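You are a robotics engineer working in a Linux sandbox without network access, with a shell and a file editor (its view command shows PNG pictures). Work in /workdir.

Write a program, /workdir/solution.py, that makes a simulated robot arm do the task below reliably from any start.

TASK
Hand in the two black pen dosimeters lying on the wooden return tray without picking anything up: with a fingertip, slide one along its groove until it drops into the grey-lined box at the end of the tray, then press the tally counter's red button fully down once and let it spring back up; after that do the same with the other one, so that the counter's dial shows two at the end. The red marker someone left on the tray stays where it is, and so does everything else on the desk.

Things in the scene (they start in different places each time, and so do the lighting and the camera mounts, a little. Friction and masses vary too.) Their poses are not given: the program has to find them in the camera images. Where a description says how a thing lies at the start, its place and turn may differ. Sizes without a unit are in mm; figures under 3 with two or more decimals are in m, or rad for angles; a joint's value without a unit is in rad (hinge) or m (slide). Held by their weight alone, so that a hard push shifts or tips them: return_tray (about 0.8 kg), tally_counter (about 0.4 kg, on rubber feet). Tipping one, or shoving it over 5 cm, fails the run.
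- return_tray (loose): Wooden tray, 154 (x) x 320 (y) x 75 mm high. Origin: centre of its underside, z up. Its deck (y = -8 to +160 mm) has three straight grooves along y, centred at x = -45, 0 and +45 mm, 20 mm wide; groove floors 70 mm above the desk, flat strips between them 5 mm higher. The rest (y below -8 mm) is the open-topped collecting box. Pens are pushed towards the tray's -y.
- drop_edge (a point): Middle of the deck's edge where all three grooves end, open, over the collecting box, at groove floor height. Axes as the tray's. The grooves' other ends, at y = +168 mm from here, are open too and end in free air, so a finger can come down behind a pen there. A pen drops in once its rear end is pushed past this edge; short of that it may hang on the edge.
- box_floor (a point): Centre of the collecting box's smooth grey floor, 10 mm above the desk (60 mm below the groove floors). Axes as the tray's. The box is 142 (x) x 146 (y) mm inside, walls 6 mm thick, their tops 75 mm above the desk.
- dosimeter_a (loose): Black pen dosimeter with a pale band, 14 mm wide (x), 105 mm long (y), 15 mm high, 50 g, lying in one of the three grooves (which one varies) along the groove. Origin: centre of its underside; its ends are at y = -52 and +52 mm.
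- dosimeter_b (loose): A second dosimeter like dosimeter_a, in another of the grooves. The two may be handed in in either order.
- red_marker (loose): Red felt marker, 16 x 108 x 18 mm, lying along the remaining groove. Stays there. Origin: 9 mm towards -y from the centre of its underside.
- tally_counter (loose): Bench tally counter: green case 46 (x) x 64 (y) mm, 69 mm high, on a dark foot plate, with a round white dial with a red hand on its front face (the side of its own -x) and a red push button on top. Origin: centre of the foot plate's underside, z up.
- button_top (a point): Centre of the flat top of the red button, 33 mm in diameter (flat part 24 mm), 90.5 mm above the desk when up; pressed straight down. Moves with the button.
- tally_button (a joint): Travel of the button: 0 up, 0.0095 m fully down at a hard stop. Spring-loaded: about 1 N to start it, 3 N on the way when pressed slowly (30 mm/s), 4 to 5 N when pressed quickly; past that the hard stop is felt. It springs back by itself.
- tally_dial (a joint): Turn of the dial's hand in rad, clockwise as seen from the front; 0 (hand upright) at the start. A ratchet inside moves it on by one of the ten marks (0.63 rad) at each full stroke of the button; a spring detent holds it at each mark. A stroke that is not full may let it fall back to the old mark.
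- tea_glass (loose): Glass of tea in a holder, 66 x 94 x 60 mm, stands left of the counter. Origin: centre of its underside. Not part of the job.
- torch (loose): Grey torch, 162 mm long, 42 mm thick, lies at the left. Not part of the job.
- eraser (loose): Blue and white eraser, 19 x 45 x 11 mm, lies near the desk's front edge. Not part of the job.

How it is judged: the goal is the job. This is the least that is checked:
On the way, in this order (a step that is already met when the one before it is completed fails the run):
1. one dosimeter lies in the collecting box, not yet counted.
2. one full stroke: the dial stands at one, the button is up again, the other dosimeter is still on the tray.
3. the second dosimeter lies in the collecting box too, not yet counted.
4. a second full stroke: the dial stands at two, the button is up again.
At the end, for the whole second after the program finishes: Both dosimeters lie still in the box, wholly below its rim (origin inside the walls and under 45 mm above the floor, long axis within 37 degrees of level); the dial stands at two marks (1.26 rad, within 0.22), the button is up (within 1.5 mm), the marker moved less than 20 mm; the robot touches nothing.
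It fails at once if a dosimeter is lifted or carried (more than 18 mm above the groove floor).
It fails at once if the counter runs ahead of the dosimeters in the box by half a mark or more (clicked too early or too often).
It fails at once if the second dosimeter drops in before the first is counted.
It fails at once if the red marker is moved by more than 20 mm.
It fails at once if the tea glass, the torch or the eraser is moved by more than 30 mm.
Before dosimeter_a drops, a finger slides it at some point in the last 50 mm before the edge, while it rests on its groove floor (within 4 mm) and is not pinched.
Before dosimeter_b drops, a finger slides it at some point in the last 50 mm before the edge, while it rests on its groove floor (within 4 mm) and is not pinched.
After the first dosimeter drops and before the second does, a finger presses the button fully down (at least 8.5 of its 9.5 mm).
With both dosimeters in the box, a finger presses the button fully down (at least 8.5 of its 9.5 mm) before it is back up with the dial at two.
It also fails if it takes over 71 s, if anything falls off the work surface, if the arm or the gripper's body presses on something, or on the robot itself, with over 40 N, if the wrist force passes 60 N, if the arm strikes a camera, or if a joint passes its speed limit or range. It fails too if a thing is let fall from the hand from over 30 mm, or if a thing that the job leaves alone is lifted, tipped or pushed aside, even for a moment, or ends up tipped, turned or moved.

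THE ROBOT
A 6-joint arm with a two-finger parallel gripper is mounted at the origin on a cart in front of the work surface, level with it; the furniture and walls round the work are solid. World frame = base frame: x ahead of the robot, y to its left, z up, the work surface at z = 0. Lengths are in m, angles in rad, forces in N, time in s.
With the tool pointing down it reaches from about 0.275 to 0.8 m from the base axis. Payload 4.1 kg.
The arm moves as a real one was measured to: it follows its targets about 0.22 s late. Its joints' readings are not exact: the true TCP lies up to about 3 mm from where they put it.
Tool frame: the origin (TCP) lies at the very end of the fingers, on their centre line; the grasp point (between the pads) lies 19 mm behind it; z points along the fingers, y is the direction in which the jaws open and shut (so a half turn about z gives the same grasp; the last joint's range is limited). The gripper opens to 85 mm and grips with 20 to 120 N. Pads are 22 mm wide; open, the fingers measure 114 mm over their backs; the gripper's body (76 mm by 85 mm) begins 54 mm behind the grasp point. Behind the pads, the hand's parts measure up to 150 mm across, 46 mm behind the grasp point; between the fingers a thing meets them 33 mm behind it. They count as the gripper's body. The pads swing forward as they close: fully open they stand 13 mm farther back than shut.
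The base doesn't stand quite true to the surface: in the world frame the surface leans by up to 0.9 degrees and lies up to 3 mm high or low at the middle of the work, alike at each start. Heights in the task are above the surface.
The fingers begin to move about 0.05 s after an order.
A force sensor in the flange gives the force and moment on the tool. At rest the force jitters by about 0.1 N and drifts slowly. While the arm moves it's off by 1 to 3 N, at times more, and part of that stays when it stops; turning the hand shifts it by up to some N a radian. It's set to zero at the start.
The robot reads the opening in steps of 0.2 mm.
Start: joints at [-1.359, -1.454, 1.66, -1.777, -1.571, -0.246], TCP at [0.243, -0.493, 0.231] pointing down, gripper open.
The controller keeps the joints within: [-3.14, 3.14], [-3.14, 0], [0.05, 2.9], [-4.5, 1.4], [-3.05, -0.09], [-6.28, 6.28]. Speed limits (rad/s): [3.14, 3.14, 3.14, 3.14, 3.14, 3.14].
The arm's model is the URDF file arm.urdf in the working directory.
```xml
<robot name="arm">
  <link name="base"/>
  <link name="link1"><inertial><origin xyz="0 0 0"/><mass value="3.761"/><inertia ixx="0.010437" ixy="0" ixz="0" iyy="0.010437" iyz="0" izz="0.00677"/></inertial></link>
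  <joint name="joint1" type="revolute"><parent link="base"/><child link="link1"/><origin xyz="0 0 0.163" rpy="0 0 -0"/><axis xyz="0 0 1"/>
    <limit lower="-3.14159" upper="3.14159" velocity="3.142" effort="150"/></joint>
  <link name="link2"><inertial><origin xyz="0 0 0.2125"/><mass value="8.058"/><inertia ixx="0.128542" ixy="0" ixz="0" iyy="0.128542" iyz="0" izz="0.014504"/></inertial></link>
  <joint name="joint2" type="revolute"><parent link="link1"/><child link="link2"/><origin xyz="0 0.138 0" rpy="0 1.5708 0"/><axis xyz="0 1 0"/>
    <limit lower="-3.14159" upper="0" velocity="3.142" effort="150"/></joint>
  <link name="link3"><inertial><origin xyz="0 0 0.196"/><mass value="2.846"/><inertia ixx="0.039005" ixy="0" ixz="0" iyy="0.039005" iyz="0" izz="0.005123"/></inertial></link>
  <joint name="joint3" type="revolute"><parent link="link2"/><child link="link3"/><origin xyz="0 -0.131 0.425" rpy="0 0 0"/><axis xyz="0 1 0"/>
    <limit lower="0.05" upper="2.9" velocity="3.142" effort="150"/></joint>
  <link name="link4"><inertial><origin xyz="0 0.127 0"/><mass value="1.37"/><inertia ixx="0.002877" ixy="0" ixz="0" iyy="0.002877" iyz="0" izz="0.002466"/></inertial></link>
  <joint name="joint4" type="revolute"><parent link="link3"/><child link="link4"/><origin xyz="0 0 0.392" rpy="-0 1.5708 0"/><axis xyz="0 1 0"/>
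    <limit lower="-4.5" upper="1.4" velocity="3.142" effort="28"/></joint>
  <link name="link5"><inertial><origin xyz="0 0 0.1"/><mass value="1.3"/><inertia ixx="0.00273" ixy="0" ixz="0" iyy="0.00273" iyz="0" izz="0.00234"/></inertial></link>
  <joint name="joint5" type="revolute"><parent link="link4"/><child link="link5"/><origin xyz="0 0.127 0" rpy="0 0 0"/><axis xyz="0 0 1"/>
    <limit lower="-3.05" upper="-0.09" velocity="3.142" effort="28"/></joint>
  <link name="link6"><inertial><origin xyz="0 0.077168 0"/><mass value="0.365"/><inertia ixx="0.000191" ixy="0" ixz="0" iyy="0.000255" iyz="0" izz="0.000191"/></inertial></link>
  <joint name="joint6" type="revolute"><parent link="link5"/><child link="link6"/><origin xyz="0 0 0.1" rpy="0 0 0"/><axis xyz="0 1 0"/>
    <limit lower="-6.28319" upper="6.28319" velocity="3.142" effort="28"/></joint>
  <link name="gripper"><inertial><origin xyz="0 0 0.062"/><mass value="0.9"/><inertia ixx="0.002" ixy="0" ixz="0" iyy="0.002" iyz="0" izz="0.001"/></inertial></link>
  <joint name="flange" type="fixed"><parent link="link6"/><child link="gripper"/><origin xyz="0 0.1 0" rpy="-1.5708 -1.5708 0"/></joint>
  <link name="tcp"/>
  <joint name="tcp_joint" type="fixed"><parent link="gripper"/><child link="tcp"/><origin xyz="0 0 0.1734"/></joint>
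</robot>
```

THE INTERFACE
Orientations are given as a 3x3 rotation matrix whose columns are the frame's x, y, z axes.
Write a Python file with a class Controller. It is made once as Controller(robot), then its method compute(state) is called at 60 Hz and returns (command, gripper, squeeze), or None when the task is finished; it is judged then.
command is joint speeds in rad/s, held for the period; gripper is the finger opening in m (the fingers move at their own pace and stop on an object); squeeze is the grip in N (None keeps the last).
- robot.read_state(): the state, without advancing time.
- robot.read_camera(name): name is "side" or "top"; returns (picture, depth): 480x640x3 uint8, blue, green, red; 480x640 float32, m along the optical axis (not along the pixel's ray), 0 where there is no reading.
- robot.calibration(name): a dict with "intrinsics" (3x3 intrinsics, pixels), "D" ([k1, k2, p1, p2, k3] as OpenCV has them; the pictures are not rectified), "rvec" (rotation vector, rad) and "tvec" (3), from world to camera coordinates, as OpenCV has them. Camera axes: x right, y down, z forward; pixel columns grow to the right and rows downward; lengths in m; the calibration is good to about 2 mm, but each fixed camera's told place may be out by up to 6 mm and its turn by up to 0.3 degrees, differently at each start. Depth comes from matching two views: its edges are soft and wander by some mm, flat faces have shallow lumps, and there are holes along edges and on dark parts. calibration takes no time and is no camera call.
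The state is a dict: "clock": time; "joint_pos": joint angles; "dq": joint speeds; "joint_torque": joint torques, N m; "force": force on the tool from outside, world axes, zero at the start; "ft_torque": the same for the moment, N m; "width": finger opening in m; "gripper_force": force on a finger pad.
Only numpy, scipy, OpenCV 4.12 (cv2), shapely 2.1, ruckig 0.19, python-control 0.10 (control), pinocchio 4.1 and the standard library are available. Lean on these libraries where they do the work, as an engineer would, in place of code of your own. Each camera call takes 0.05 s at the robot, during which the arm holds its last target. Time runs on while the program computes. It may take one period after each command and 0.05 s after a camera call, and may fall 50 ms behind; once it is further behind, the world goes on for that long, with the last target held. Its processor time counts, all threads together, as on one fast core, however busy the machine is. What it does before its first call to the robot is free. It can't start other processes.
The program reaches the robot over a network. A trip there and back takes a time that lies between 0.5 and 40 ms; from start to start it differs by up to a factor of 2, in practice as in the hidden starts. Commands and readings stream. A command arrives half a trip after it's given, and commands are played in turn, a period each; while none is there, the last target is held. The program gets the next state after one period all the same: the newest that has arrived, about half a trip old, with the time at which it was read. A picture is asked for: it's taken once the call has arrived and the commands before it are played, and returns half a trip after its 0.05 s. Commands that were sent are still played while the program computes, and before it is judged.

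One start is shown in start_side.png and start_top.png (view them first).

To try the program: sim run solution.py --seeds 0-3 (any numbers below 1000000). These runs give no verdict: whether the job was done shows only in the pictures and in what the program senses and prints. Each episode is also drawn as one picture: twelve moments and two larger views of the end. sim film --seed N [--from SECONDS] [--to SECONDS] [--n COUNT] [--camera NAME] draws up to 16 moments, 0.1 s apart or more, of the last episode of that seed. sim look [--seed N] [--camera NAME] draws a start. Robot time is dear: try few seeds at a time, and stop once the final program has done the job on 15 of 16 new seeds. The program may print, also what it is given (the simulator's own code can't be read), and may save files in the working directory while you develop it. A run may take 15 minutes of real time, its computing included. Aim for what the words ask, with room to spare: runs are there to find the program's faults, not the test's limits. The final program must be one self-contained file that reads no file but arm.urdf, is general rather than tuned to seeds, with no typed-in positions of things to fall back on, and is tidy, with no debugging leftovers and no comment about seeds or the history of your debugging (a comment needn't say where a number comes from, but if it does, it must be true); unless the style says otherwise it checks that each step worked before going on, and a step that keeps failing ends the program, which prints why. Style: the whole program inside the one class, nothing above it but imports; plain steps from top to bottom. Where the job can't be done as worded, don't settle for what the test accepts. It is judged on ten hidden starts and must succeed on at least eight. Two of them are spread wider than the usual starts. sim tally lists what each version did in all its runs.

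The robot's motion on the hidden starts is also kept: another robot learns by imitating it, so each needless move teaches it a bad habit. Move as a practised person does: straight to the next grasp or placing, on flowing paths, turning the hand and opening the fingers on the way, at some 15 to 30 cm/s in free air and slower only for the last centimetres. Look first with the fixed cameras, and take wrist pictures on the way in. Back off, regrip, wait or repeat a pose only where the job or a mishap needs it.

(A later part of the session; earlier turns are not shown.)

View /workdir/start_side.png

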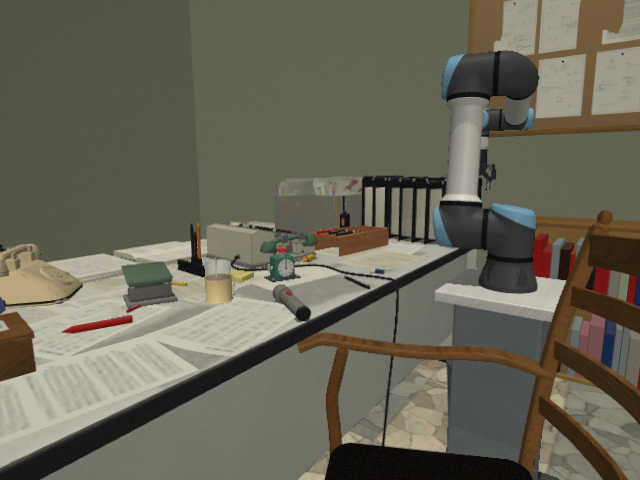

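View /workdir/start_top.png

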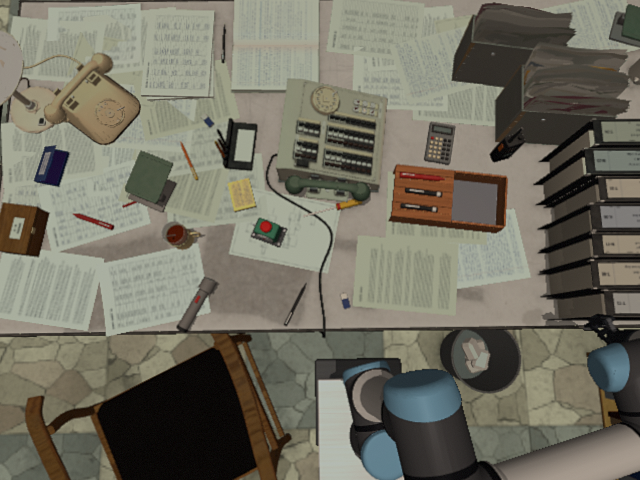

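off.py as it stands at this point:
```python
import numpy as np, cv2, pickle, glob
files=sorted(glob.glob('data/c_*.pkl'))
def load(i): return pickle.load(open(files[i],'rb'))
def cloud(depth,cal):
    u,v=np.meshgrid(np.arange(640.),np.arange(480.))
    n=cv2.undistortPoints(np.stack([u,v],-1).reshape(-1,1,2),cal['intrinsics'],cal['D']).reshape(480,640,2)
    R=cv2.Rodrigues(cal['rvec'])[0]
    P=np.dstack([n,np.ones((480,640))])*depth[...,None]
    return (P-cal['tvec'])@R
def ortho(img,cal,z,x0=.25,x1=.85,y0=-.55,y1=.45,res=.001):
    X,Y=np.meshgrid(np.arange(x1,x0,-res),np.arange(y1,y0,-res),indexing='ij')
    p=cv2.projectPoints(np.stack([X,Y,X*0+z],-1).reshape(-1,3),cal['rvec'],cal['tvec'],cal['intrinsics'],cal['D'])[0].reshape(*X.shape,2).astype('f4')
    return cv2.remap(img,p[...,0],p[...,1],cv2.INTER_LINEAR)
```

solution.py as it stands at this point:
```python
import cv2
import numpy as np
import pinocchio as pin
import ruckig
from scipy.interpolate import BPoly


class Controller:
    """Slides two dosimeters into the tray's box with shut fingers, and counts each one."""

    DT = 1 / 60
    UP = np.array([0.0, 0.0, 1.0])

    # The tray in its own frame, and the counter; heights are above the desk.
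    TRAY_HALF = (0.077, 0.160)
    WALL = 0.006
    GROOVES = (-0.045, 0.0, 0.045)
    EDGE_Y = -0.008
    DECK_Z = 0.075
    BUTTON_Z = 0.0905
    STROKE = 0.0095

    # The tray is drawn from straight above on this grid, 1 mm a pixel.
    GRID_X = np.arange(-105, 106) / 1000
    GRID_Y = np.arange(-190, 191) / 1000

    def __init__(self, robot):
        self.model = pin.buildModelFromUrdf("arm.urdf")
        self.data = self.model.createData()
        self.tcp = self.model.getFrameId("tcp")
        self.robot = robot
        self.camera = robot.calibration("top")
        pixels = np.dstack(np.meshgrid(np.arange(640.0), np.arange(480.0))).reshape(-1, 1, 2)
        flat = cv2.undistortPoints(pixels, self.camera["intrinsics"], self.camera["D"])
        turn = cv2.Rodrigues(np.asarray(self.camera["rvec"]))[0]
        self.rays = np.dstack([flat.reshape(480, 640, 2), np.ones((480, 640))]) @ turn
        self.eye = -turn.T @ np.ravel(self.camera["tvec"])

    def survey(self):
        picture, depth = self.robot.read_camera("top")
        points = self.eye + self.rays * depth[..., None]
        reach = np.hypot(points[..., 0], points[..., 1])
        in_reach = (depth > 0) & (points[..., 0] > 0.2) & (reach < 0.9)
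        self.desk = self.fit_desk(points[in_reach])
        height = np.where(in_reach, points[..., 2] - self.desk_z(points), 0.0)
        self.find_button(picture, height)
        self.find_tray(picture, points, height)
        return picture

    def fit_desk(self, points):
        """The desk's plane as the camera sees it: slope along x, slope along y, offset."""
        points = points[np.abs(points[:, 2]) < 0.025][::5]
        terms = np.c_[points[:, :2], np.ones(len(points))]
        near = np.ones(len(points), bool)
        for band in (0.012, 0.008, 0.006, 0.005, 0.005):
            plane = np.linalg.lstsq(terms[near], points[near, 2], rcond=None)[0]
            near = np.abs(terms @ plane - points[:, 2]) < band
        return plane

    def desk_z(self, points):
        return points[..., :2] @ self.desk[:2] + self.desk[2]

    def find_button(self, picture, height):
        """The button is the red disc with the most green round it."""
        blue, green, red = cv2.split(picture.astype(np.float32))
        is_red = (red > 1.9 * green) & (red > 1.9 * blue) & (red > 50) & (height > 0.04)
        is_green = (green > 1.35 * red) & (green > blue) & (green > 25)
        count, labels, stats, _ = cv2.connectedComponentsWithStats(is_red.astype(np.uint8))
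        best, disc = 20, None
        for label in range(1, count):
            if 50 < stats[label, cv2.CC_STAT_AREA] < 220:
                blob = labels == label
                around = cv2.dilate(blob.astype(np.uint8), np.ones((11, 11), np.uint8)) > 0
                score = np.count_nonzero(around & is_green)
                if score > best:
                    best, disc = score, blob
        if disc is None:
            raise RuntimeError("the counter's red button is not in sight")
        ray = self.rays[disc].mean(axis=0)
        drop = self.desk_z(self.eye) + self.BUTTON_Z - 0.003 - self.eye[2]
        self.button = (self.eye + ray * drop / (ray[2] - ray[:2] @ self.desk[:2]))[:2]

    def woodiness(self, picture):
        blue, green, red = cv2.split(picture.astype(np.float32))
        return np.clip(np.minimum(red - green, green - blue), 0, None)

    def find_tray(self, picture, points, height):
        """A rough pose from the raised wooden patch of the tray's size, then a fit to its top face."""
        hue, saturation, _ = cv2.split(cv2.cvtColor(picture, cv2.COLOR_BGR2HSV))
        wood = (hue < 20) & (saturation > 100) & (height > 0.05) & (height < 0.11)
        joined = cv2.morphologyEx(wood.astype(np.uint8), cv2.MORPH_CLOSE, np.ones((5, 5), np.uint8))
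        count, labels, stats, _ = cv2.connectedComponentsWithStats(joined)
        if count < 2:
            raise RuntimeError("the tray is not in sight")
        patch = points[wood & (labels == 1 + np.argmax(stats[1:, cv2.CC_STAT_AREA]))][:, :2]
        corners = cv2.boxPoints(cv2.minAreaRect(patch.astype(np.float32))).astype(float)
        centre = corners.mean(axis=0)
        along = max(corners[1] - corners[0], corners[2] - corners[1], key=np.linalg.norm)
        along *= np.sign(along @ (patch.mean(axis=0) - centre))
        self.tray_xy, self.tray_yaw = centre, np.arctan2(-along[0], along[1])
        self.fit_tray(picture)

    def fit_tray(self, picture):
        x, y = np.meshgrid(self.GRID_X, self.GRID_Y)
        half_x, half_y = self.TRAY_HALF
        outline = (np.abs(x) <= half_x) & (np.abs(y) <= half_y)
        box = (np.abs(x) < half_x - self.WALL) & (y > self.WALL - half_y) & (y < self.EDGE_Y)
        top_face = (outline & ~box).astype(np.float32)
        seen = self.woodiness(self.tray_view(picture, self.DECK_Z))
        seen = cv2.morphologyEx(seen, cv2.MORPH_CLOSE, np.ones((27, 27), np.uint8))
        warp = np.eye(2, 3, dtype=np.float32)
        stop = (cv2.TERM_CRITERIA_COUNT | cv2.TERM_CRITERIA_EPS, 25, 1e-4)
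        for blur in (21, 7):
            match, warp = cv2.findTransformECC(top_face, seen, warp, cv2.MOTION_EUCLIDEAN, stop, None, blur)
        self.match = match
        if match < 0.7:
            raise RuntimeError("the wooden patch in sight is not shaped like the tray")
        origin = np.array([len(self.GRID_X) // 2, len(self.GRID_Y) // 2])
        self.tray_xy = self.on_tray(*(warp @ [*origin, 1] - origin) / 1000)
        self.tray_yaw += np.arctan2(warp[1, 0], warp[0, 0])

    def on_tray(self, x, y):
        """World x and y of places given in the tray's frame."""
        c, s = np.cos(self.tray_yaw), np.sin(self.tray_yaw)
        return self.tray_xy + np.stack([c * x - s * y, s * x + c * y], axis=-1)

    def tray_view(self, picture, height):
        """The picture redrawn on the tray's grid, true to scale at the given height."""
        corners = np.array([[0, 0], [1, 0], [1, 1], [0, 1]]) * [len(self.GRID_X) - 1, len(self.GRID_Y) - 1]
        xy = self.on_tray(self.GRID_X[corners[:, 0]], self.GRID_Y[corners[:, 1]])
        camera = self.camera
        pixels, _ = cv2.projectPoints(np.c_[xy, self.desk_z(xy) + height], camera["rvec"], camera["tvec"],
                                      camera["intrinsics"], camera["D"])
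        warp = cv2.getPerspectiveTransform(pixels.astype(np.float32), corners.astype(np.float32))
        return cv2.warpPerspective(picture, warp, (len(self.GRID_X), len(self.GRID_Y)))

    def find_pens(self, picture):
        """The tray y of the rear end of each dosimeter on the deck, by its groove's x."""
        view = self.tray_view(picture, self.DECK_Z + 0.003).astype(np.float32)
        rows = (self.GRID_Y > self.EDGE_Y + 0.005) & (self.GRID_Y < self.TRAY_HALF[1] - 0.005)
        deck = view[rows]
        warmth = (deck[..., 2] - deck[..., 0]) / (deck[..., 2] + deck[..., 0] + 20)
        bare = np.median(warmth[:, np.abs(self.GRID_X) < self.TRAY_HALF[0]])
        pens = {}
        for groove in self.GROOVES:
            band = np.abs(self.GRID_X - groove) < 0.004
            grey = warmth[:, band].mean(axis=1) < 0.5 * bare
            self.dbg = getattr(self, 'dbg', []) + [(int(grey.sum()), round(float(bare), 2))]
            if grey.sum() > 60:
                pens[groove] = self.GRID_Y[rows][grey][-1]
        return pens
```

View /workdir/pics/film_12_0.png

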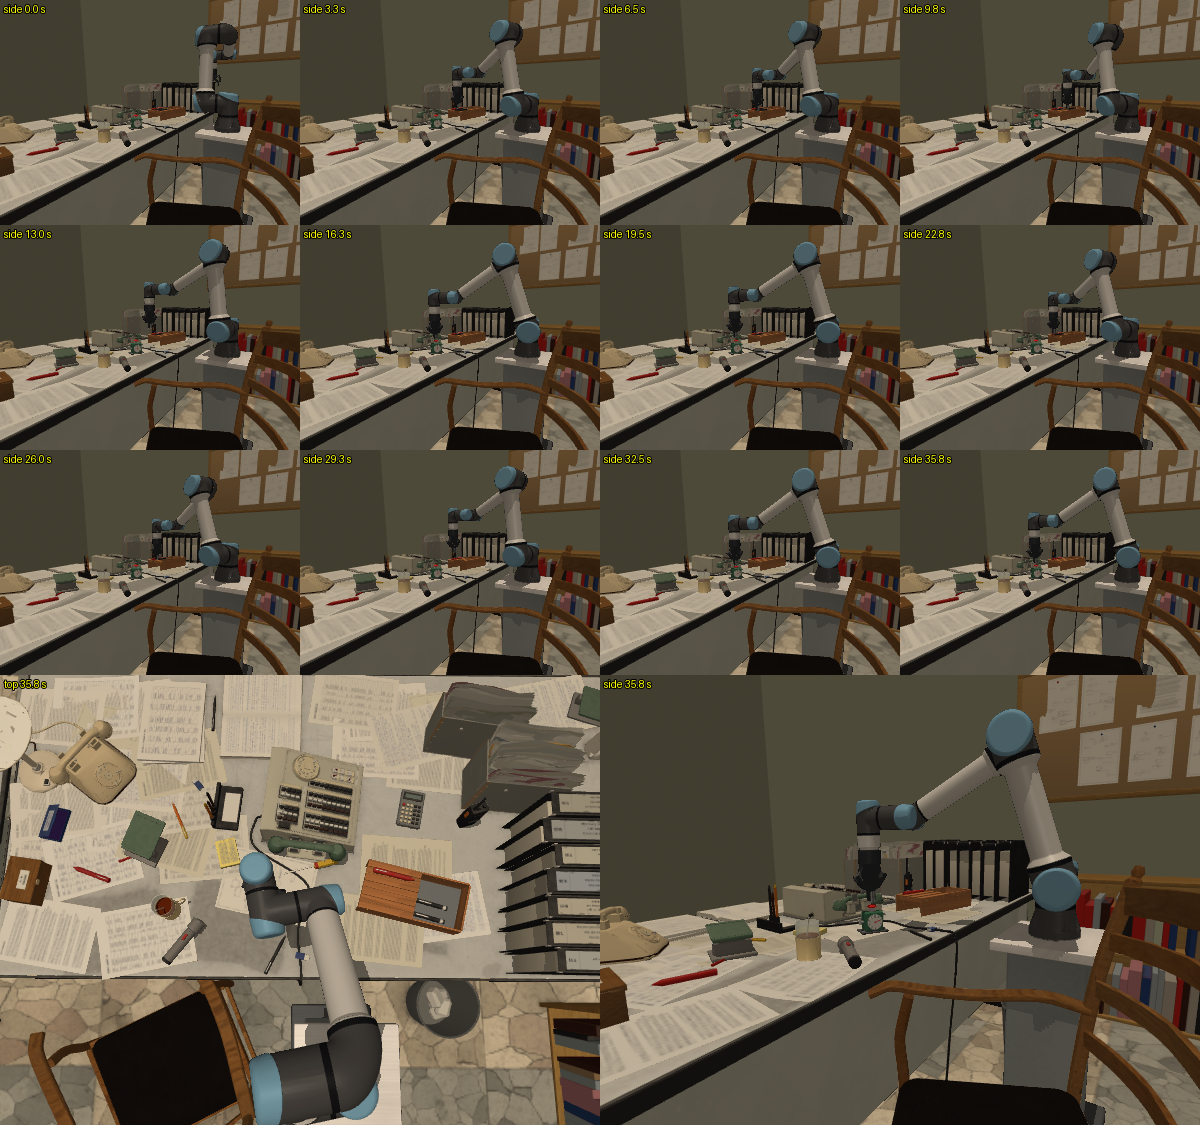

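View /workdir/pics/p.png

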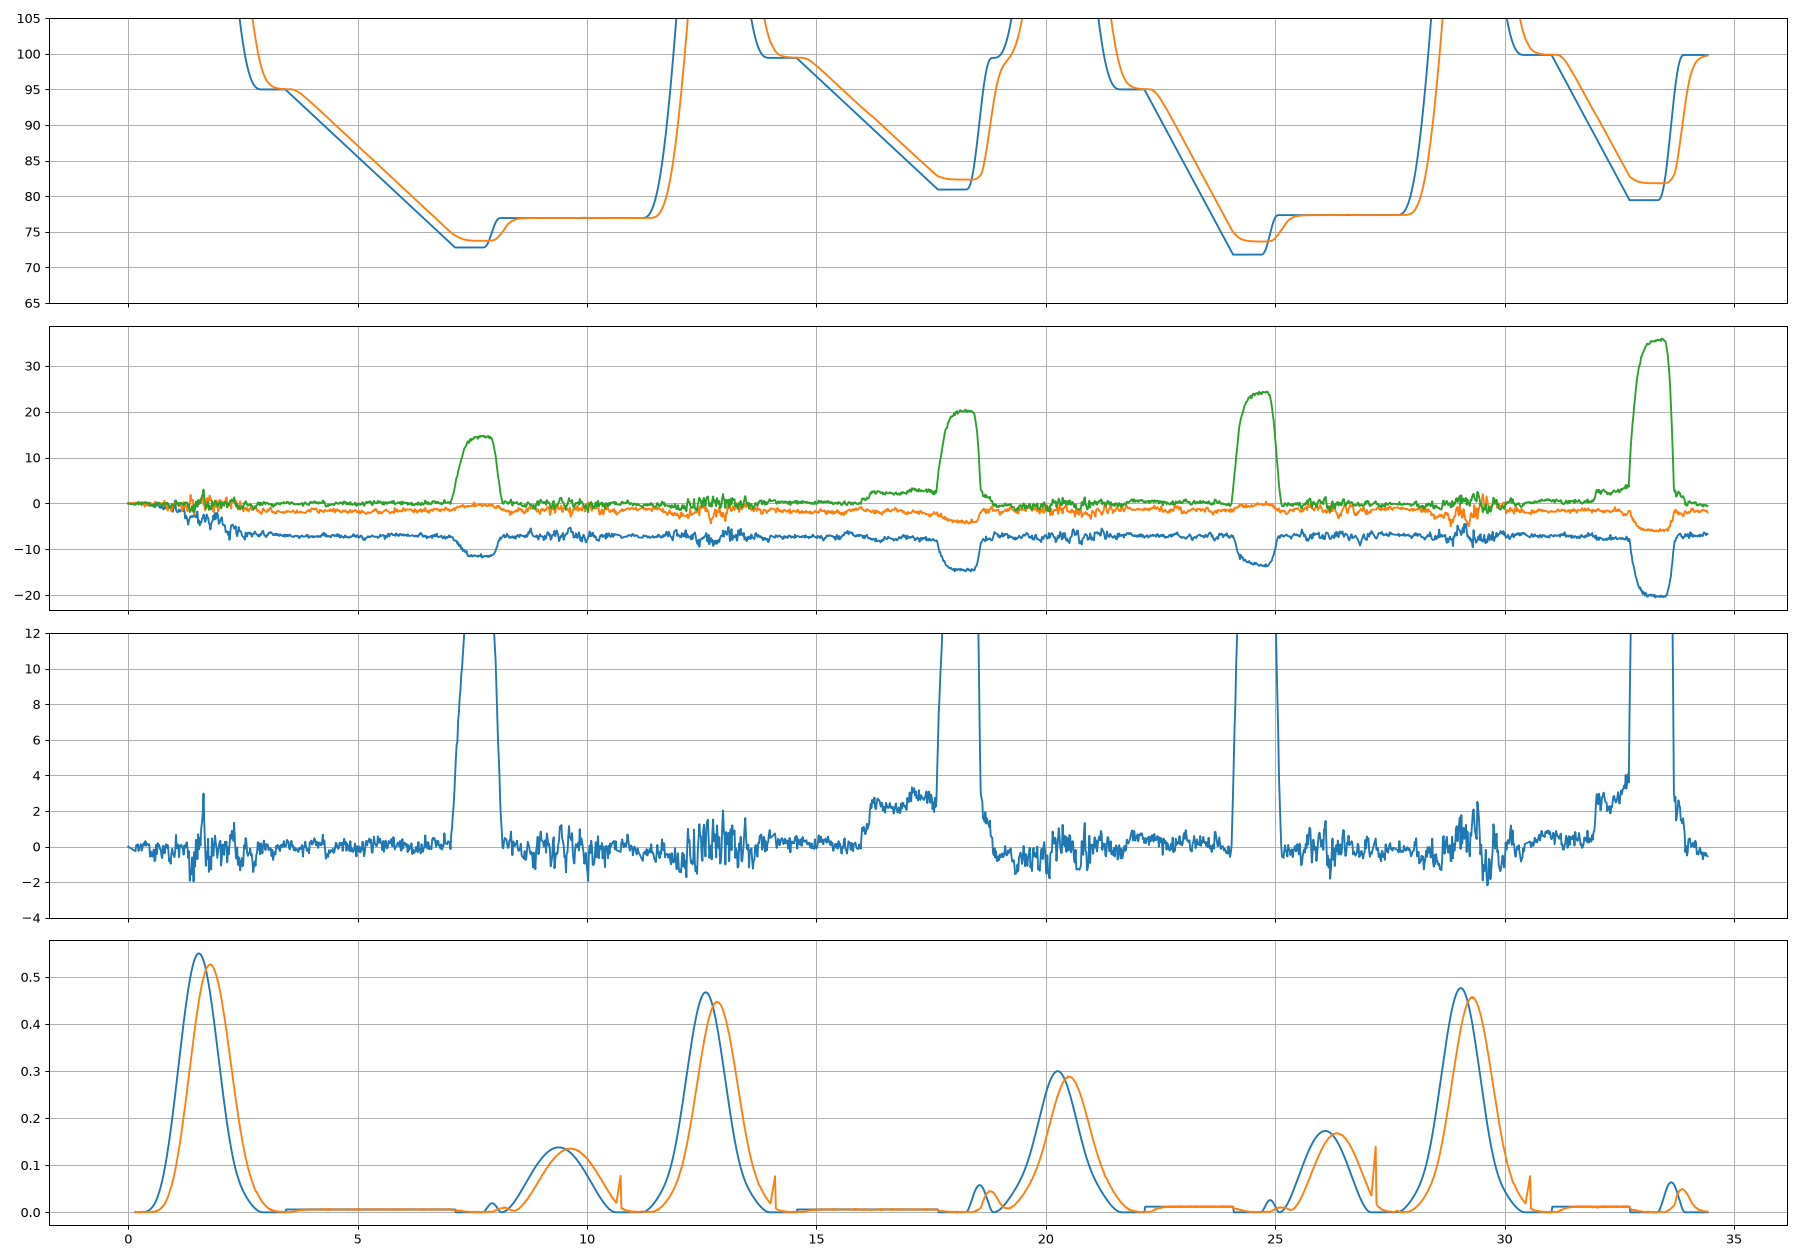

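```bash
cd /workdir; sim film --seed 1 --from 24.5 --to 27.3 --n 8 --camera top; sim film --seed 0 --from 25.9 --to 27.4 --n 16 --camera side; python3 -c "
import pickle,cv2,numpy as np
d=pickle.load(open('data/x_0.538.pkl','rb'))
cv2.imwrite('pics/o.png',np.vstack([np.hstack([cv2.resize(p[0][150:300,340:540],None,fx=3,fy=3,interpolation=cv2.INTER_CUBIC) for p in d['pics'][1+3*k:4+3*k]]) for k in range(2)]))
L=np.array(d['log']);s=slice(0,600)
from scipy.signal import lfilter
best=[]
for D in range(14):
  for tau in np.arange(.02,.25,.01):
    a=np.exp(-1/60/tau);u=L[:200,3]-L[0,3];y=lfilter([1-a],[1,-a],np.r_[np.zeros(D),u][:200]);best.append((np.abs(y-(L[:200,6]-L[0,6])).max(),D,tau))
print(sorted(best)[:3])
from off import *
for i in (0,3,6):
  d=load(i);P=cloud(d['top'][0][1],d['top_cal']);P=P[d['top'][0][1]>0];P=P[(P[:,2]>.2)&(P[:,2]<.31)&(P[:,1]<-.4)&(P[:,0]>.25)]
  print([ (round(x,2),round(float(P[abs(P[:,0]-x)<.01,1].max(initial=-1)),3)) for x in np.arange(.27,.45,.02).tolist()])
"
```

View /workdir/pics/o.png

```text
picture: /workdir/pics/part_0_1.png
picture: /workdir/pics/part_1_0.png
[(np.float64(0.001319132351537633), 8, np.float64(0.13999999999999999)), (np.float64(0.001658727554246342), 9, np.float64(0.11999999999999998)), (np.float64(0.0031441001248364575), 7, np.float64(0.14999999999999997))]
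[(0.27, -0.482), (0.29, -0.463), (0.31, -0.46), (0.33, -0.489), (0.35, -0.505), (0.37, -0.487), (0.39, -0.484), (0.41, -0.486), (0.43, -0.492)]
[(0.27, -0.479), (0.29, -0.466), (0.31, -0.467), (0.33, -0.508), (0.35, -0.509), (0.37, -0.491), (0.39, -0.489), (0.41, -0.49), (0.43, -0.49)]
[(0.27, -0.478), (0.29, -0.461), (0.31, -0.463), (0.33, -0.502), (0.35, -0.503), (0.37, -0.488), (0.39, -0.488), (0.41, -0.49), (0.43, -0.49)]
```

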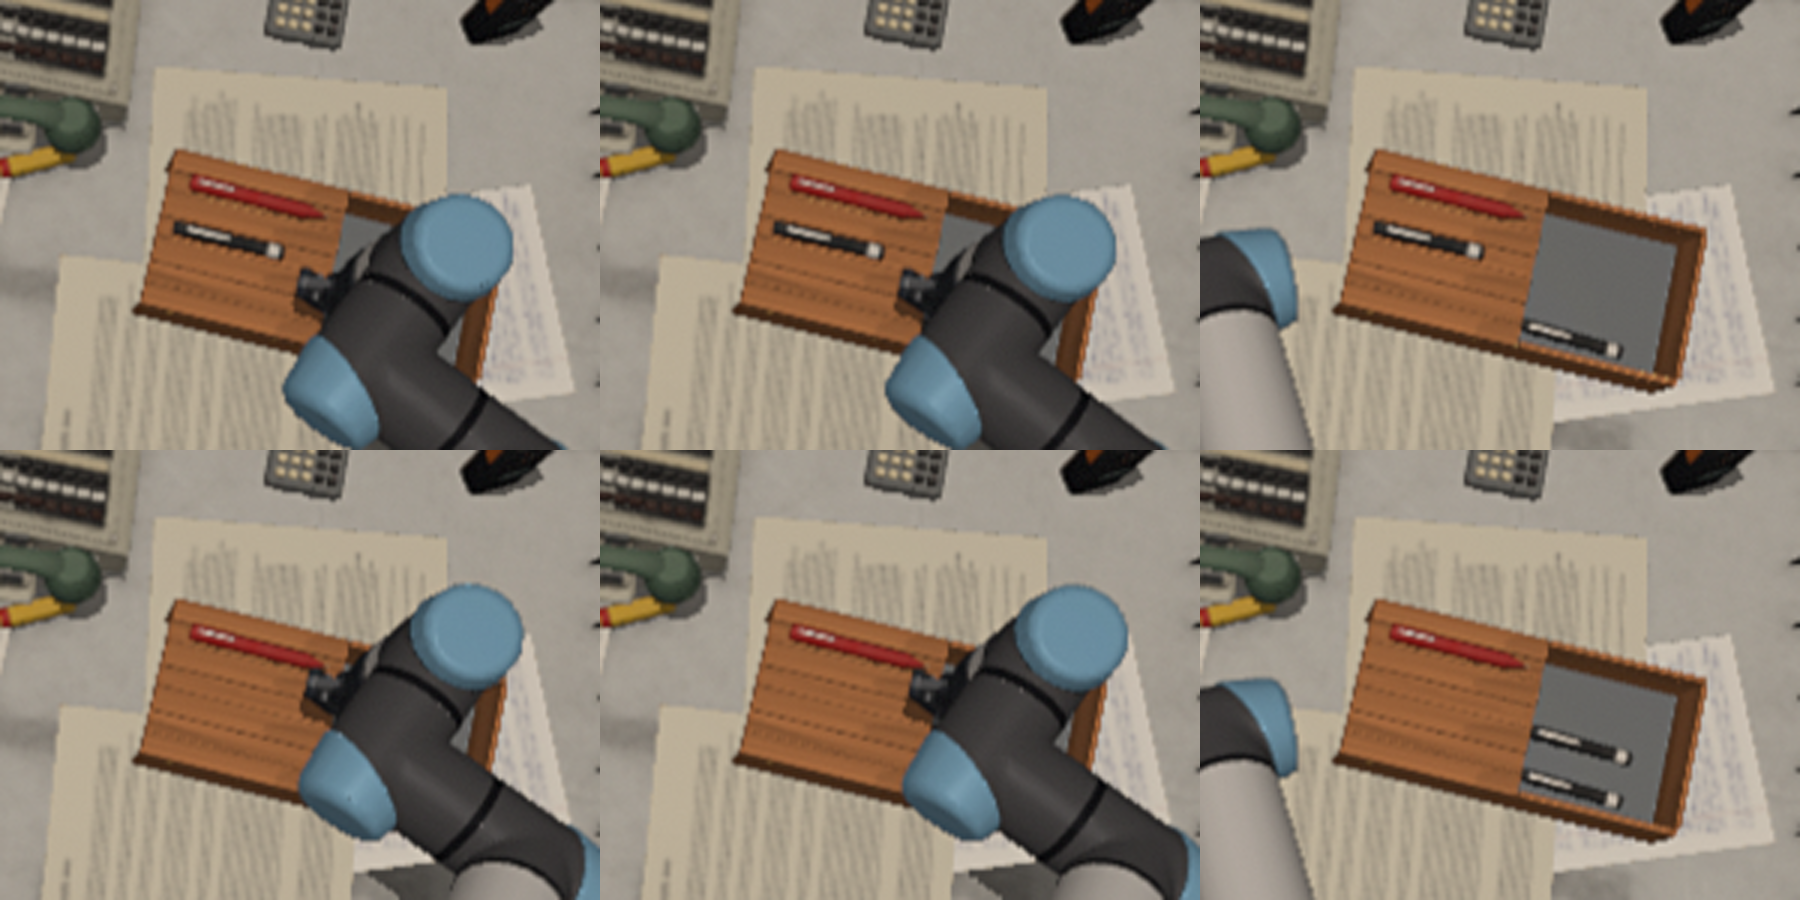

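View /workdir/pics/part_0_1.png

View /workdir/pics/part_1_0.png

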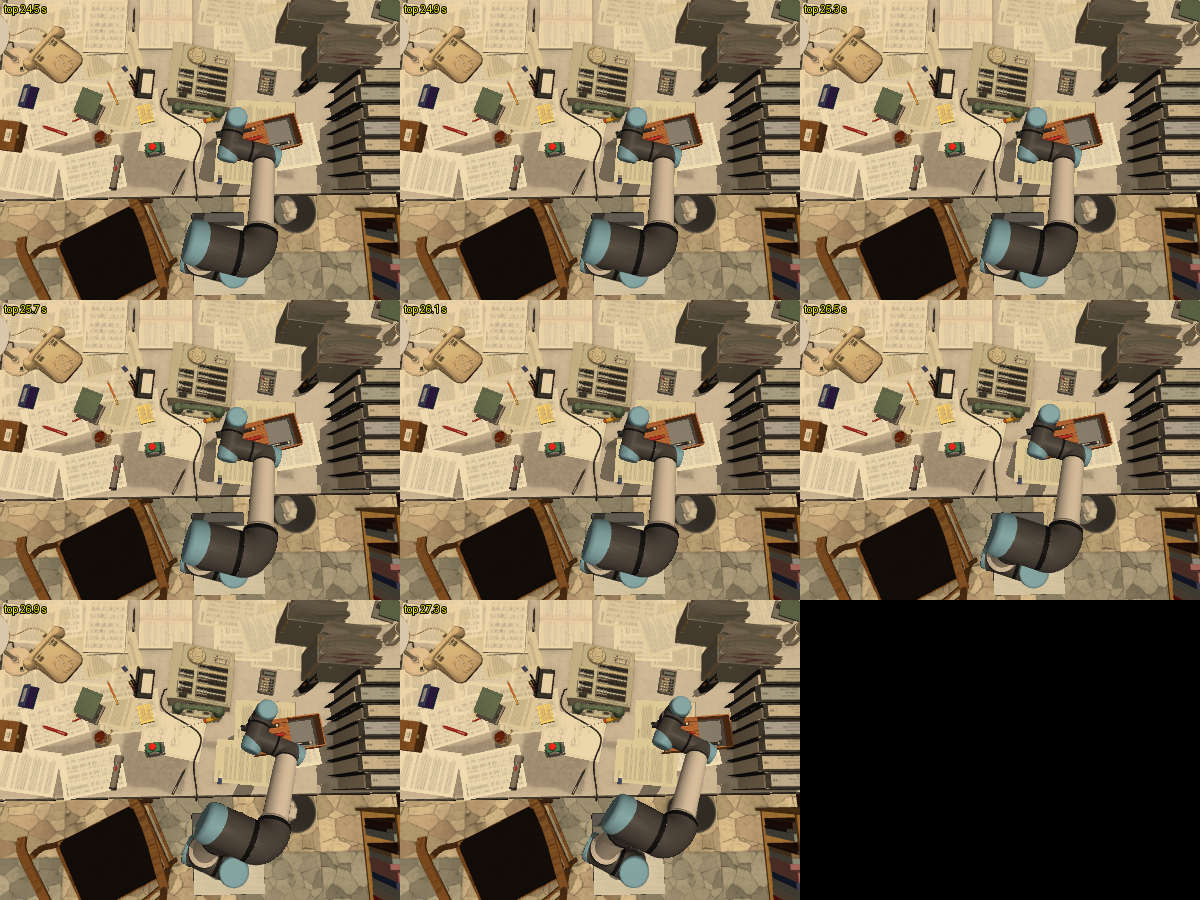

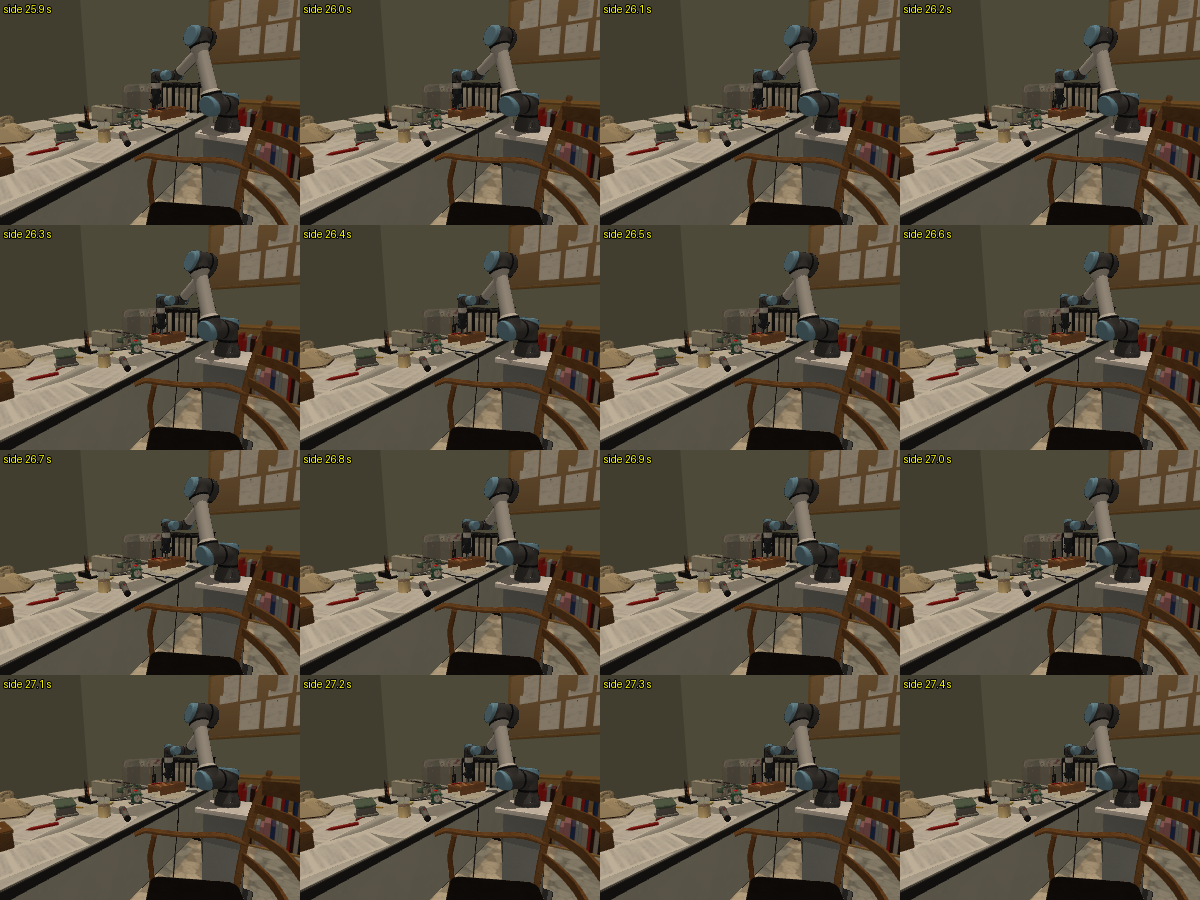

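```bash
cd /workdir; cat > solution.py <<'E'
from collections import deque

import cv2
import numpy as np
import pinocchio as pin
import ruckig
from scipy.interpolate import BPoly


class Controller:
    """Slides two dosimeters into the tray's box with shut fingers and counts each one.

    The top camera gives all places on the desk. Heights, which it does not give well enough,
    are felt: the deck's on coming down behind the first pen, the button's at its hard stop.
    Steps that move the arm are generators that yield one joint speed command a period.
    """

    DT = 1 / 60
    UP = np.array([0.0, 0.0, 1.0])
    TRIES = 3

    # The tray in its own frame, and the counter. Heights are above the desk.
    TRAY_HALF_X, TRAY_HALF_Y = 0.077, 0.160
    WALL = 0.006
    GROOVES = (-0.045, 0.0, 0.045)
    EDGE_Y = -0.008
    DECK_Z = 0.075
    PEN_IN_BOX_Z = 0.020
    BUTTON_Z = 0.0905
    STROKE = 0.0095

    # The shut fingers point down, with the back of one of them towards the pen.
    TIP_HALF = 0.0075       # from their centre line to that back
    RUN_UP = 0.016          # gap to the pen when coming down without feeling for the deck
    SKIM = 0.003            # their height over the deck while sliding
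    OVERRUN = 0.025         # how far they go on past the drop edge
    ARCH_Z = 0.17           # height that paths through free air are drawn up towards

    FREE_SPEED, SLIDE_SPEED, PRESS_SPEED = 0.28, 0.12, 0.03
    FEEL_SPEED, STOP_SPEED = 0.012, 0.008
    TOUCH_FORCE, STOP_FORCE, JAM_FORCE, ABORT_FORCE = 3.0, 7.5, 10.0, 45.0

    # The tray is redrawn as from straight above on this grid, 1 mm a pixel.
    GRID_X = np.arange(-105, 106) / 1000
    GRID_Y = np.arange(-190, 191) / 1000

    def __init__(self, robot):
        self.model = pin.buildModelFromUrdf("arm.urdf")
        self.data = self.model.createData()
        self.tcp = self.model.getFrameId("tcp")
        self.forces = deque(maxlen=24)
        self.steps = self.job()

        self.robot = robot
        self.camera = robot.calibration("top")
        pixels = np.dstack(np.meshgrid(np.arange(640.0), np.arange(480.0))).reshape(-1, 1, 2)
        flat = cv2.undistortPoints(pixels, self.camera["intrinsics"], self.camera["D"])
        turn = cv2.Rodrigues(np.asarray(self.camera["rvec"]))[0]
        self.rays = np.dstack([flat.reshape(480, 640, 2), np.ones((480, 640))]) @ turn
        self.eye = -turn.T @ np.ravel(self.camera["tvec"])

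    def compute(self, state):
        self.joints = np.array(state["joint_pos"])
        self.forces.append(np.array(state["force"]))
        try:
            if np.linalg.norm(self.force()) > self.ABORT_FORCE:
                raise RuntimeError("the hand ran into something")
            return next(self.steps), 0.0, 40.0
        except StopIteration:
            print("Done: both dosimeters are in the box and counted.")
        except RuntimeError as reason:
            print(f"Stopped: {reason}.")
        return None

    # ------------------------------------------------------------------ the job

    def job(self):
        self.target_joints = self.joints
        start = self.tool_pose(self.joints)
        self.home = self.target = start.translation
        self.yaw = np.arctan2(start.rotation[1, 0], start.rotation[0, 0])

        self.survey(pen_counts=(2,))
        for _ in range(2):
            yield from self.hand_in_pen()
            yield from self.press_button()
        yield from self.follow([self.target + 0.05 * self.UP], self.FREE_SPEED)

    def hand_in_pen(self):
        """Slide the pen with the most room behind it into the box; end over the button."""
        groove = min(self.pens, key=self.pens.get)
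        others = len(self.pens) - 1
        for _ in range(self.TRIES):
            if self.deck_felt:
                behind = self.on_tray(groove, self.pens[groove] + self.TIP_HALF + self.RUN_UP)
                yield from self.travel(self.above(behind, self.DECK_Z + self.SKIM))
            else:
                yield from self.land_behind_pen(groove)
            yield from self.slide(groove)
            yield from self.travel(self.over_button())
            if self.new_pen_in_box():
                del self.pens[groove]
                return

            print("No new dosimeter is seen in the box: taking the arm out of the view.")
            yield from self.travel(self.home)
            self.survey(pen_counts=(others, others + 1))
            if groove not in self.pens:
                yield from self.travel(self.over_button())
                return
        raise RuntimeError("a dosimeter keeps staying on the deck")

    def land_behind_pen(self, groove):
        """Touch the deck between the pen and the groove's open end, then rise to sliding height."""
        y = (self.pens[groove] + self.TRAY_HALF_Y) / 2 + self.TIP_HALF
        for _ in range(self.TRIES):
            deck = self.above(self.on_tray(groove, y), self.DECK_Z)
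            yield from self.travel(deck + 0.014 * self.UP, self.FEEL_SPEED)
            touch = yield from self.feel_down(deck[2] - 0.010, self.FEEL_SPEED, self.TOUCH_FORCE)
            if touch is None:
                print("The fingertip came down beyond the deck's end: trying nearer the pen.")
                y -= 0.010
            elif touch[2] > deck[2] + 0.006:
                print("The fingertip came down on the pen: trying farther back.")
                y += 0.010
            else:
                self.datum = touch - self.DECK_Z * self.UP
                self.deck_felt = True
                yield from self.ease_off(self.SKIM)
                return
            yield from self.ease_off()
            yield from self.follow([np.r_[self.target[:2], deck[2] + 0.02]], self.SLIDE_SPEED)
        raise RuntimeError("the deck was not felt behind the dosimeter")

    def slide(self, groove):
        """Run the fingertip along the groove and past the drop edge, giving way if it jams."""
        end = self.on_tray(groove, self.EDGE_Y - self.OVERRUN + self.TIP_HALF)
        back = self.on_tray(0.0, 1.0) - self.tray_xy
        rest = self.resting_force()
        for command in self.follow([self.above(end, self.DECK_Z + self.SKIM)], self.SLIDE_SPEED):
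            yield command
            if (self.force() - rest)[:2] @ back > self.JAM_FORCE:
                print("The slide jammed.")
                yield from self.ease_off()
                return

    def press_button(self):
        """Press once, down to the hard stop. The move that follows lets the button back up."""
        bottom = self.above(self.button, self.BUTTON_Z - self.STROKE)
        yield from self.follow([bottom + 0.005 * self.UP], self.PRESS_SPEED, self.STOP_SPEED)
        stop = yield from self.feel_down(bottom[2] - 0.009, self.STOP_SPEED, self.STOP_FORCE)
        yield from self.ease_off()
        if stop is None or abs(stop[2] - bottom[2]) > 0.006:
            yield from self.follow([self.over_button()], self.SLIDE_SPEED)
            raise RuntimeError("the button's hard stop was not felt where it should be, "
                               "and pressing again might count twice")

    def over_button(self):
        return self.above(self.button, self.BUTTON_Z + 0.010)

    def above(self, xy, height):
        """The arm's point at this height over the leaning desk, which passes through the datum."""
        return np.r_[xy, self.datum[2] + (xy - self.datum[:2]) @ self.desk[:2] + height]

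    # ------------------------------------------------------------------ moving

    def travel(self, goal, end_speed=0.0):
        """Arch over to the goal, leaving and arriving upright and turning to the tray on the way."""
        span = np.linalg.norm((goal - self.target)[:2])
        rise, fall = (np.clip(self.ARCH_Z - end[2], 0.0, span) * self.UP for end in (self.target, goal))
        guides = [self.target + rise / 2, self.target + rise, goal + fall, goal + fall / 2, goal]
        turn = (self.tray_yaw - self.yaw + np.pi / 2) % np.pi - np.pi / 2
        yield from self.follow(guides, self.FREE_SPEED, end_speed, turn)

    def follow(self, guides, speed, end_speed=0.0, turn=0.0):
        """Move along the Bezier curve from the present target through these control points."""
        curve = BPoly(np.array([self.target, *guides])[:, None, :], [0, 1])
        knots = np.linspace(0, 1, 400)
        lengths = np.r_[0, np.cumsum(np.linalg.norm(np.diff(curve(knots), axis=0), axis=1))]

        request = ruckig.InputParameter(1)
        request.current_position, request.target_position = [0.0], [lengths[-1]]
        request.target_velocity, request.max_velocity = [end_speed], [speed]
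        request.max_acceleration, request.min_acceleration, request.max_jerk = [0.6], [-0.4], [3.0]
        timing = ruckig.Trajectory(1)
        ruckig.Ruckig(1).calculate(request, timing)

        start_yaw = self.yaw
        periods = int(np.ceil(timing.duration / self.DT))
        for period in range(1, periods + 1):
            covered = timing.at_time(timing.duration * period / periods)[0][0]
            share = min(covered / (0.85 * lengths[-1]), 1.0)
            self.yaw = start_yaw + turn * share ** 2 * (3 - 2 * share)
            yield self.step_to(curve(np.interp(covered, lengths, knots)))

    def feel_down(self, lowest, speed, threshold):
        """Sink until pushed back; returns where the fingertip is then, or None if nothing was met."""
        rest = self.resting_force()
        while self.target[2] > lowest:
            yield self.step_to(self.target - speed * self.DT * self.UP)
            if (self.force() - rest)[2] > threshold:
                return self.tool_pose(self.joints).translation
        return None

    def ease_off(self, lift=0.0):
        """The target runs ahead of the arm: pull it back to the fingertip before the force builds up."""
        here = self.tool_pose(self.joints).translation
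        for point in np.linspace(self.target, here + lift * self.UP, 5)[1:]:
            yield self.step_to(point)

    def step_to(self, point):
        """Joint speeds that bring the target to this point in one period, the tool pointing down."""
        wanted = pin.rpy.rpyToMatrix(np.pi, 0.0, self.yaw)
        joints = self.target_joints
        for _ in range(2):
            pose = self.tool_pose(joints)
            error = np.r_[point - pose.translation, pin.log3(wanted @ pose.rotation.T)]
            jacobian = pin.computeFrameJacobian(self.model, self.data, joints, self.tcp, pin.LOCAL_WORLD_ALIGNED)
            joints = joints + np.linalg.solve(jacobian, error)
        command = np.clip((joints - self.target_joints) / self.DT, -2.5, 2.5)
        self.target, self.target_joints = point, self.target_joints + command * self.DT
        return command

    def tool_pose(self, joints):
        pin.framesForwardKinematics(self.model, self.data, joints)
        return self.data.oMf[self.tcp].copy()

    def force(self):
        return np.mean(list(self.forces)[-2:], axis=0)

    def resting_force(self):
        return np.median(self.forces, axis=0)

    # ------------------------------------------------------------------ seeing

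    def survey(self, pen_counts):
        """With the arm out of the view, find the desk, the button, the tray and the pens on it."""
        for _ in range(self.TRIES):
            picture, depth = self.robot.read_camera("top")
            points = self.eye + self.rays * depth[..., None]
            in_reach = (depth > 0) & (points[..., 0] > 0.2) & (np.hypot(points[..., 0], points[..., 1]) < 0.9)
            self.desk = self.fit_desk(points[in_reach])
            height = np.where(in_reach, points[..., 2] - self.desk_z(points), 0.0)
            if not self.find_button(picture, height):
                trouble = "the counter's red button is not in sight"
            elif not (self.find_tray(picture, points, height) and self.fit_tray(picture)):
                trouble = "the tray is not in sight"
            elif len(pens := self.find_pens(picture)) not in pen_counts:
                trouble = f"an unexpected number of dosimeters, {len(pens)}, is seen on the deck"
            else:
                self.pens = pens
                self.box_marks = self.dark_lines_in_box(picture)
                self.datum = np.r_[(self.tray_xy + self.button) / 2, 0.0]
                self.deck_felt = False
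                return
        raise RuntimeError(trouble)

    def fit_desk(self, points):
        """The desk's plane as the camera sees it: slope along x, slope along y, offset."""
        points = points[np.abs(points[:, 2]) < 0.025][::5]
        terms = np.c_[points[:, :2], np.ones(len(points))]
        near = np.ones(len(points), bool)
        for band in (0.012, 0.008, 0.006, 0.005, 0.005):
            plane = np.linalg.lstsq(terms[near], points[near, 2], rcond=None)[0]
            near = np.abs(terms @ plane - points[:, 2]) < band
        return plane

    def desk_z(self, points):
        return points[..., :2] @ self.desk[:2] + self.desk[2]

    def find_button(self, picture, height):
        """The button is the raised red disc with the most green round it."""
        blue, green, red = cv2.split(picture.astype(np.float32))
        is_red = (red > 1.7 * np.maximum(green, blue)) & (red > 40)
        is_green = (green > 1.25 * red) & (green > 0.9 * blue) & (green > 20)
        _, labels, stats, _ = cv2.connectedComponentsWithStats(is_red.astype(np.uint8))
        areas = stats[:, cv2.CC_STAT_AREA]
        most_green, disc = 20, None
        for label in np.flatnonzero((areas > 50) & (areas < 220)):
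            blob = labels == label
            around = cv2.dilate(blob.astype(np.uint8), np.ones((11, 11), np.uint8)) > 0
            greens = np.count_nonzero(around & is_green)
            if greens > most_green and np.percentile(height[blob], 75) > 0.05:
                most_green, disc = greens, blob
        if disc is None:
            return False
        ray = self.rays[disc].mean(axis=0)
        drop = self.desk_z(self.eye) + self.BUTTON_Z - self.eye[2]
        self.button = (self.eye + ray * drop / (ray[2] - ray[:2] @ self.desk[:2]))[:2]
        return True

    def find_tray(self, picture, points, height):
        """A rough pose from the largest raised wooden patch; most of its wood is at the deck's end."""
        hue, saturation, _ = cv2.split(cv2.cvtColor(picture, cv2.COLOR_BGR2HSV))
        wood = (hue < 22) & (saturation > 90) & (height > 0.03) & (height < 0.11)
        joined = cv2.morphologyEx(wood.astype(np.uint8), cv2.MORPH_CLOSE, np.ones((3, 3), np.uint8))
        count, labels, stats, _ = cv2.connectedComponentsWithStats(joined)
        if count < 2:
            return False
        patch = points[wood & (labels == 1 + np.argmax(stats[1:, cv2.CC_STAT_AREA]))][:, :2]
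        corners = cv2.boxPoints(cv2.minAreaRect(patch.astype(np.float32))).astype(float)
        centre = corners.mean(axis=0)
        along = max(corners[1] - corners[0], corners[2] - corners[1], key=np.linalg.norm)
        along *= np.sign(along @ (patch.mean(axis=0) - centre))
        self.tray_xy, self.tray_yaw = centre, np.arctan2(-along[0], along[1])
        return True

    def fit_tray(self, picture):
        """Refine the pose by aligning the shape of the deck and rim with the wood's colour."""
        x, y = np.meshgrid(np.abs(self.GRID_X), self.GRID_Y)
        outline = (x <= self.TRAY_HALF_X) & (np.abs(y) <= self.TRAY_HALF_Y)
        top_face = (outline & ~self.box_mask()).astype(np.float32)
        blue, green, red = cv2.split(self.tray_view(picture, self.DECK_Z))
        wood = np.clip(np.minimum(red - green, green - blue), 0, None)
        wood = cv2.morphologyEx(wood, cv2.MORPH_CLOSE, np.ones((27, 27), np.uint8))
        warp = np.eye(2, 3, dtype=np.float32)
        stop = (cv2.TERM_CRITERIA_COUNT | cv2.TERM_CRITERIA_EPS, 30, 1e-4)
        try:
            for blur in (31, 7):
                match, warp = cv2.findTransformECC(top_face, wood, warp, cv2.MOTION_EUCLIDEAN, stop, None, blur)
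        except cv2.error:
            return False
        origin = np.array([len(self.GRID_X) // 2, len(self.GRID_Y) // 2])
        self.tray_xy = self.on_tray(*(warp @ [*origin, 1] - origin) / 1000)
        self.tray_yaw += np.arctan2(warp[1, 0], warp[0, 0])
        return match > 0.75

    def find_pens(self, picture):
        """The tray y of each dosimeter's rear end, by its groove's x. Wood and marker are warm, pens are not."""
        rows = (self.GRID_Y > self.EDGE_Y + 0.005) & (self.GRID_Y < self.TRAY_HALF_Y - 0.005)
        blue, _, red = cv2.split(self.tray_view(picture, self.DECK_Z + 0.003)[rows])
        warmth = (red - blue) / (red + blue + 20)
        wood = np.median(warmth[:, np.abs(self.GRID_X) < self.TRAY_HALF_X])
        pens = {}
        for groove in self.GROOVES:
            cold = warmth[:, np.abs(self.GRID_X - groove) < 0.004].mean(axis=1) < 0.5 * wood
            if np.count_nonzero(cold) > 45:
                pens[groove] = self.GRID_Y[rows][cold][-1]
        return pens

    def new_pen_in_box(self):
        """Whether the box shows a dark line that was not there at the last look."""
        picture, _ = self.robot.read_camera("top")
        old = cv2.dilate(self.box_marks.astype(np.uint8), np.ones((5, 5), np.uint8)) > 0
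        self.box_marks = self.dark_lines_in_box(picture)
        return np.count_nonzero(self.box_marks & ~old) > 250

    def dark_lines_in_box(self, picture):
        """Grid pixels in the box that are dark and too narrow to be a shadow."""
        brightness = self.tray_view(picture, self.PEN_IN_BOX_Z).mean(axis=2)
        background = cv2.morphologyEx(brightness, cv2.MORPH_CLOSE, np.ones((33, 33), np.uint8))
        return self.box_mask() & (brightness < 0.65 * background)

    def box_mask(self):
        x, y = np.meshgrid(np.abs(self.GRID_X), self.GRID_Y)
        return (x < self.TRAY_HALF_X - self.WALL) & (y > self.WALL - self.TRAY_HALF_Y) & (y < self.EDGE_Y)

    def tray_view(self, picture, height):
        """The picture redrawn on the tray's grid, true to scale at the given height."""
        size = (len(self.GRID_X), len(self.GRID_Y))
        corners = np.array([[0, 0], [1, 0], [1, 1], [0, 1]]) * (np.array(size) - 1)
        xy = self.on_tray(self.GRID_X[corners[:, 0]], self.GRID_Y[corners[:, 1]])
        lens = [self.camera[key] for key in ("rvec", "tvec", "intrinsics", "D")]
        pixels, _ = cv2.projectPoints(np.c_[xy, self.desk_z(xy) + height], *lens)
        warp = cv2.getPerspectiveTransform(pixels.astype(np.float32), corners.astype(np.float32))
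        return cv2.warpPerspective(picture, warp, size).astype(np.float32)

    def on_tray(self, x, y):
        """World x and y of places given in the tray's frame."""
        c, s = np.cos(self.tray_yaw), np.sin(self.tray_yaw)
        return self.tray_xy + np.stack([c * x - s * y, s * x + c * y], axis=-1)
E
cat > dev_tail.py <<'E'


Base = Controller
class Spy:
    def __init__(s, r): s.r=r; s.pics=[]
    def calibration(s,n): return s.r.calibration(n)
    def read_camera(s,n):
        p=s.r.read_camera(n); s.pics.append(p); return p
class Controller(Base):
    def __init__(s, robot):
        s.spy=Spy(robot); super().__init__(s.spy); s.log=[]; s.sides=[]
    def feel_down(s,lowest,speed,th):
        r=yield from super().feel_down(lowest,speed,th)
        exp=lowest+(.010 if th<5 else .009)
        print('feel',th,None if r is None else (r*1000).round(1),'dev',None if r is None else round((r[2]-exp)*1000,1))
        return r
    def survey(s,pen_counts):
        super().survey(pen_counts); print(s.tray_xy.round(3),round(np.degrees(s.tray_yaw),1),s.button.round(3),{k:float(v) for k,v in s.pens.items()},(s.desk*1000).round(1))
    def new_pen_in_box(s):
        old = cv2.dilate(s.box_marks.astype(np.uint8), np.ones((5, 5), np.uint8)) > 0
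        r=super().new_pen_in_box(); print('box',np.count_nonzero(s.box_marks&~old)); return r
    def compute(s,st):
        r=super().compute(st)
        s.log.append(np.r_[st['clock'],0,s.target,s.tool_pose(s.joints).translation,st['force'],s.target_joints,st['joint_pos'],st['width']])
        if r is None:
            import pickle,time
            for _ in range(6): side=s.spy.r.read_camera('side')[0]
            pickle.dump(dict(log=s.log,pics=s.spy.pics,cal=s.camera,side=side,side_cal=s.spy.r.calibration('side'),button=s.button,tray=(s.tray_xy,s.tray_yaw),desk=s.desk),open(f'data/r_{s.tray_xy[0]:.3f}_{s.button[1]:.3f}.pkl','wb'))
        return r
E
cat > t2.py <<'E'
from off import *
from solution import Controller
import pickle
class R:
    def __init__(s,d,f=None): s.d=d;s.f=f
    def calibration(s,n): return s.d[n+'_cal']
    def read_camera(s,n):
        p,z=s.d[n][np.random.randint(3)]
        return (s.f(p) if s.f else p),z
rng=np.random.default_rng(0)
for i in range(10):
    d=load(i);r=R(d);c=Controller(r);c.survey((2,));ref=np.r_[c.tray_xy,c.tray_yaw*.16,c.button,list(c.pens.values())];errs=[];bad=0
    for k in range(25):
        g=rng.uniform(.55,1.35)*rng.uniform(.88,1.12,3);o=rng.uniform(0,20);gam=rng.uniform(.85,1.2)
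        r.f=lambda p:np.clip(255*(p/255.)**gam*g+o,0,255).astype('u1')
        try: c.survey((2,));errs.append(np.r_[c.tray_xy,c.tray_yaw*.16,c.button,list(c.pens.values())]-ref)
        except RuntimeError as e: print(e,g,o,gam)
    print(i,(np.abs(errs).max(0)*1000).round(1))
E
python3 t2.py; cat solution.py dev_tail.py > dev.py
```

```text
0 [1.2 0.4 0.2 0.8 0.3 1.  1. ]
1 [1.2 0.6 0.4 0.7 0.4 1.  1. ]
the tray is not in sight [0.55145866 0.59922456 0.69952979] 5.293902567768798 1.1407429929312058
2 [1.5 0.7 0.5 0.3 0.2 1.  1. ]
3 [1.  0.6 0.4 0.2 0.5 1.  1. ]
4 [1.  0.6 0.3 0.5 0.3 1.  1. ]
5 [1.3 0.5 0.4 0.3 0.5 1.  0. ]
6 [0.6 0.4 0.2 0.4 0.4 1.  1. ]
7 [1.1 1.  0.3 0.4 0.5 2.  1. ]
8 [0.9 0.8 0.1 0.7 0.6 1.  1. ]
9 [0.7 0.7 0.2 0.3 0.5 1.  1. ]
```

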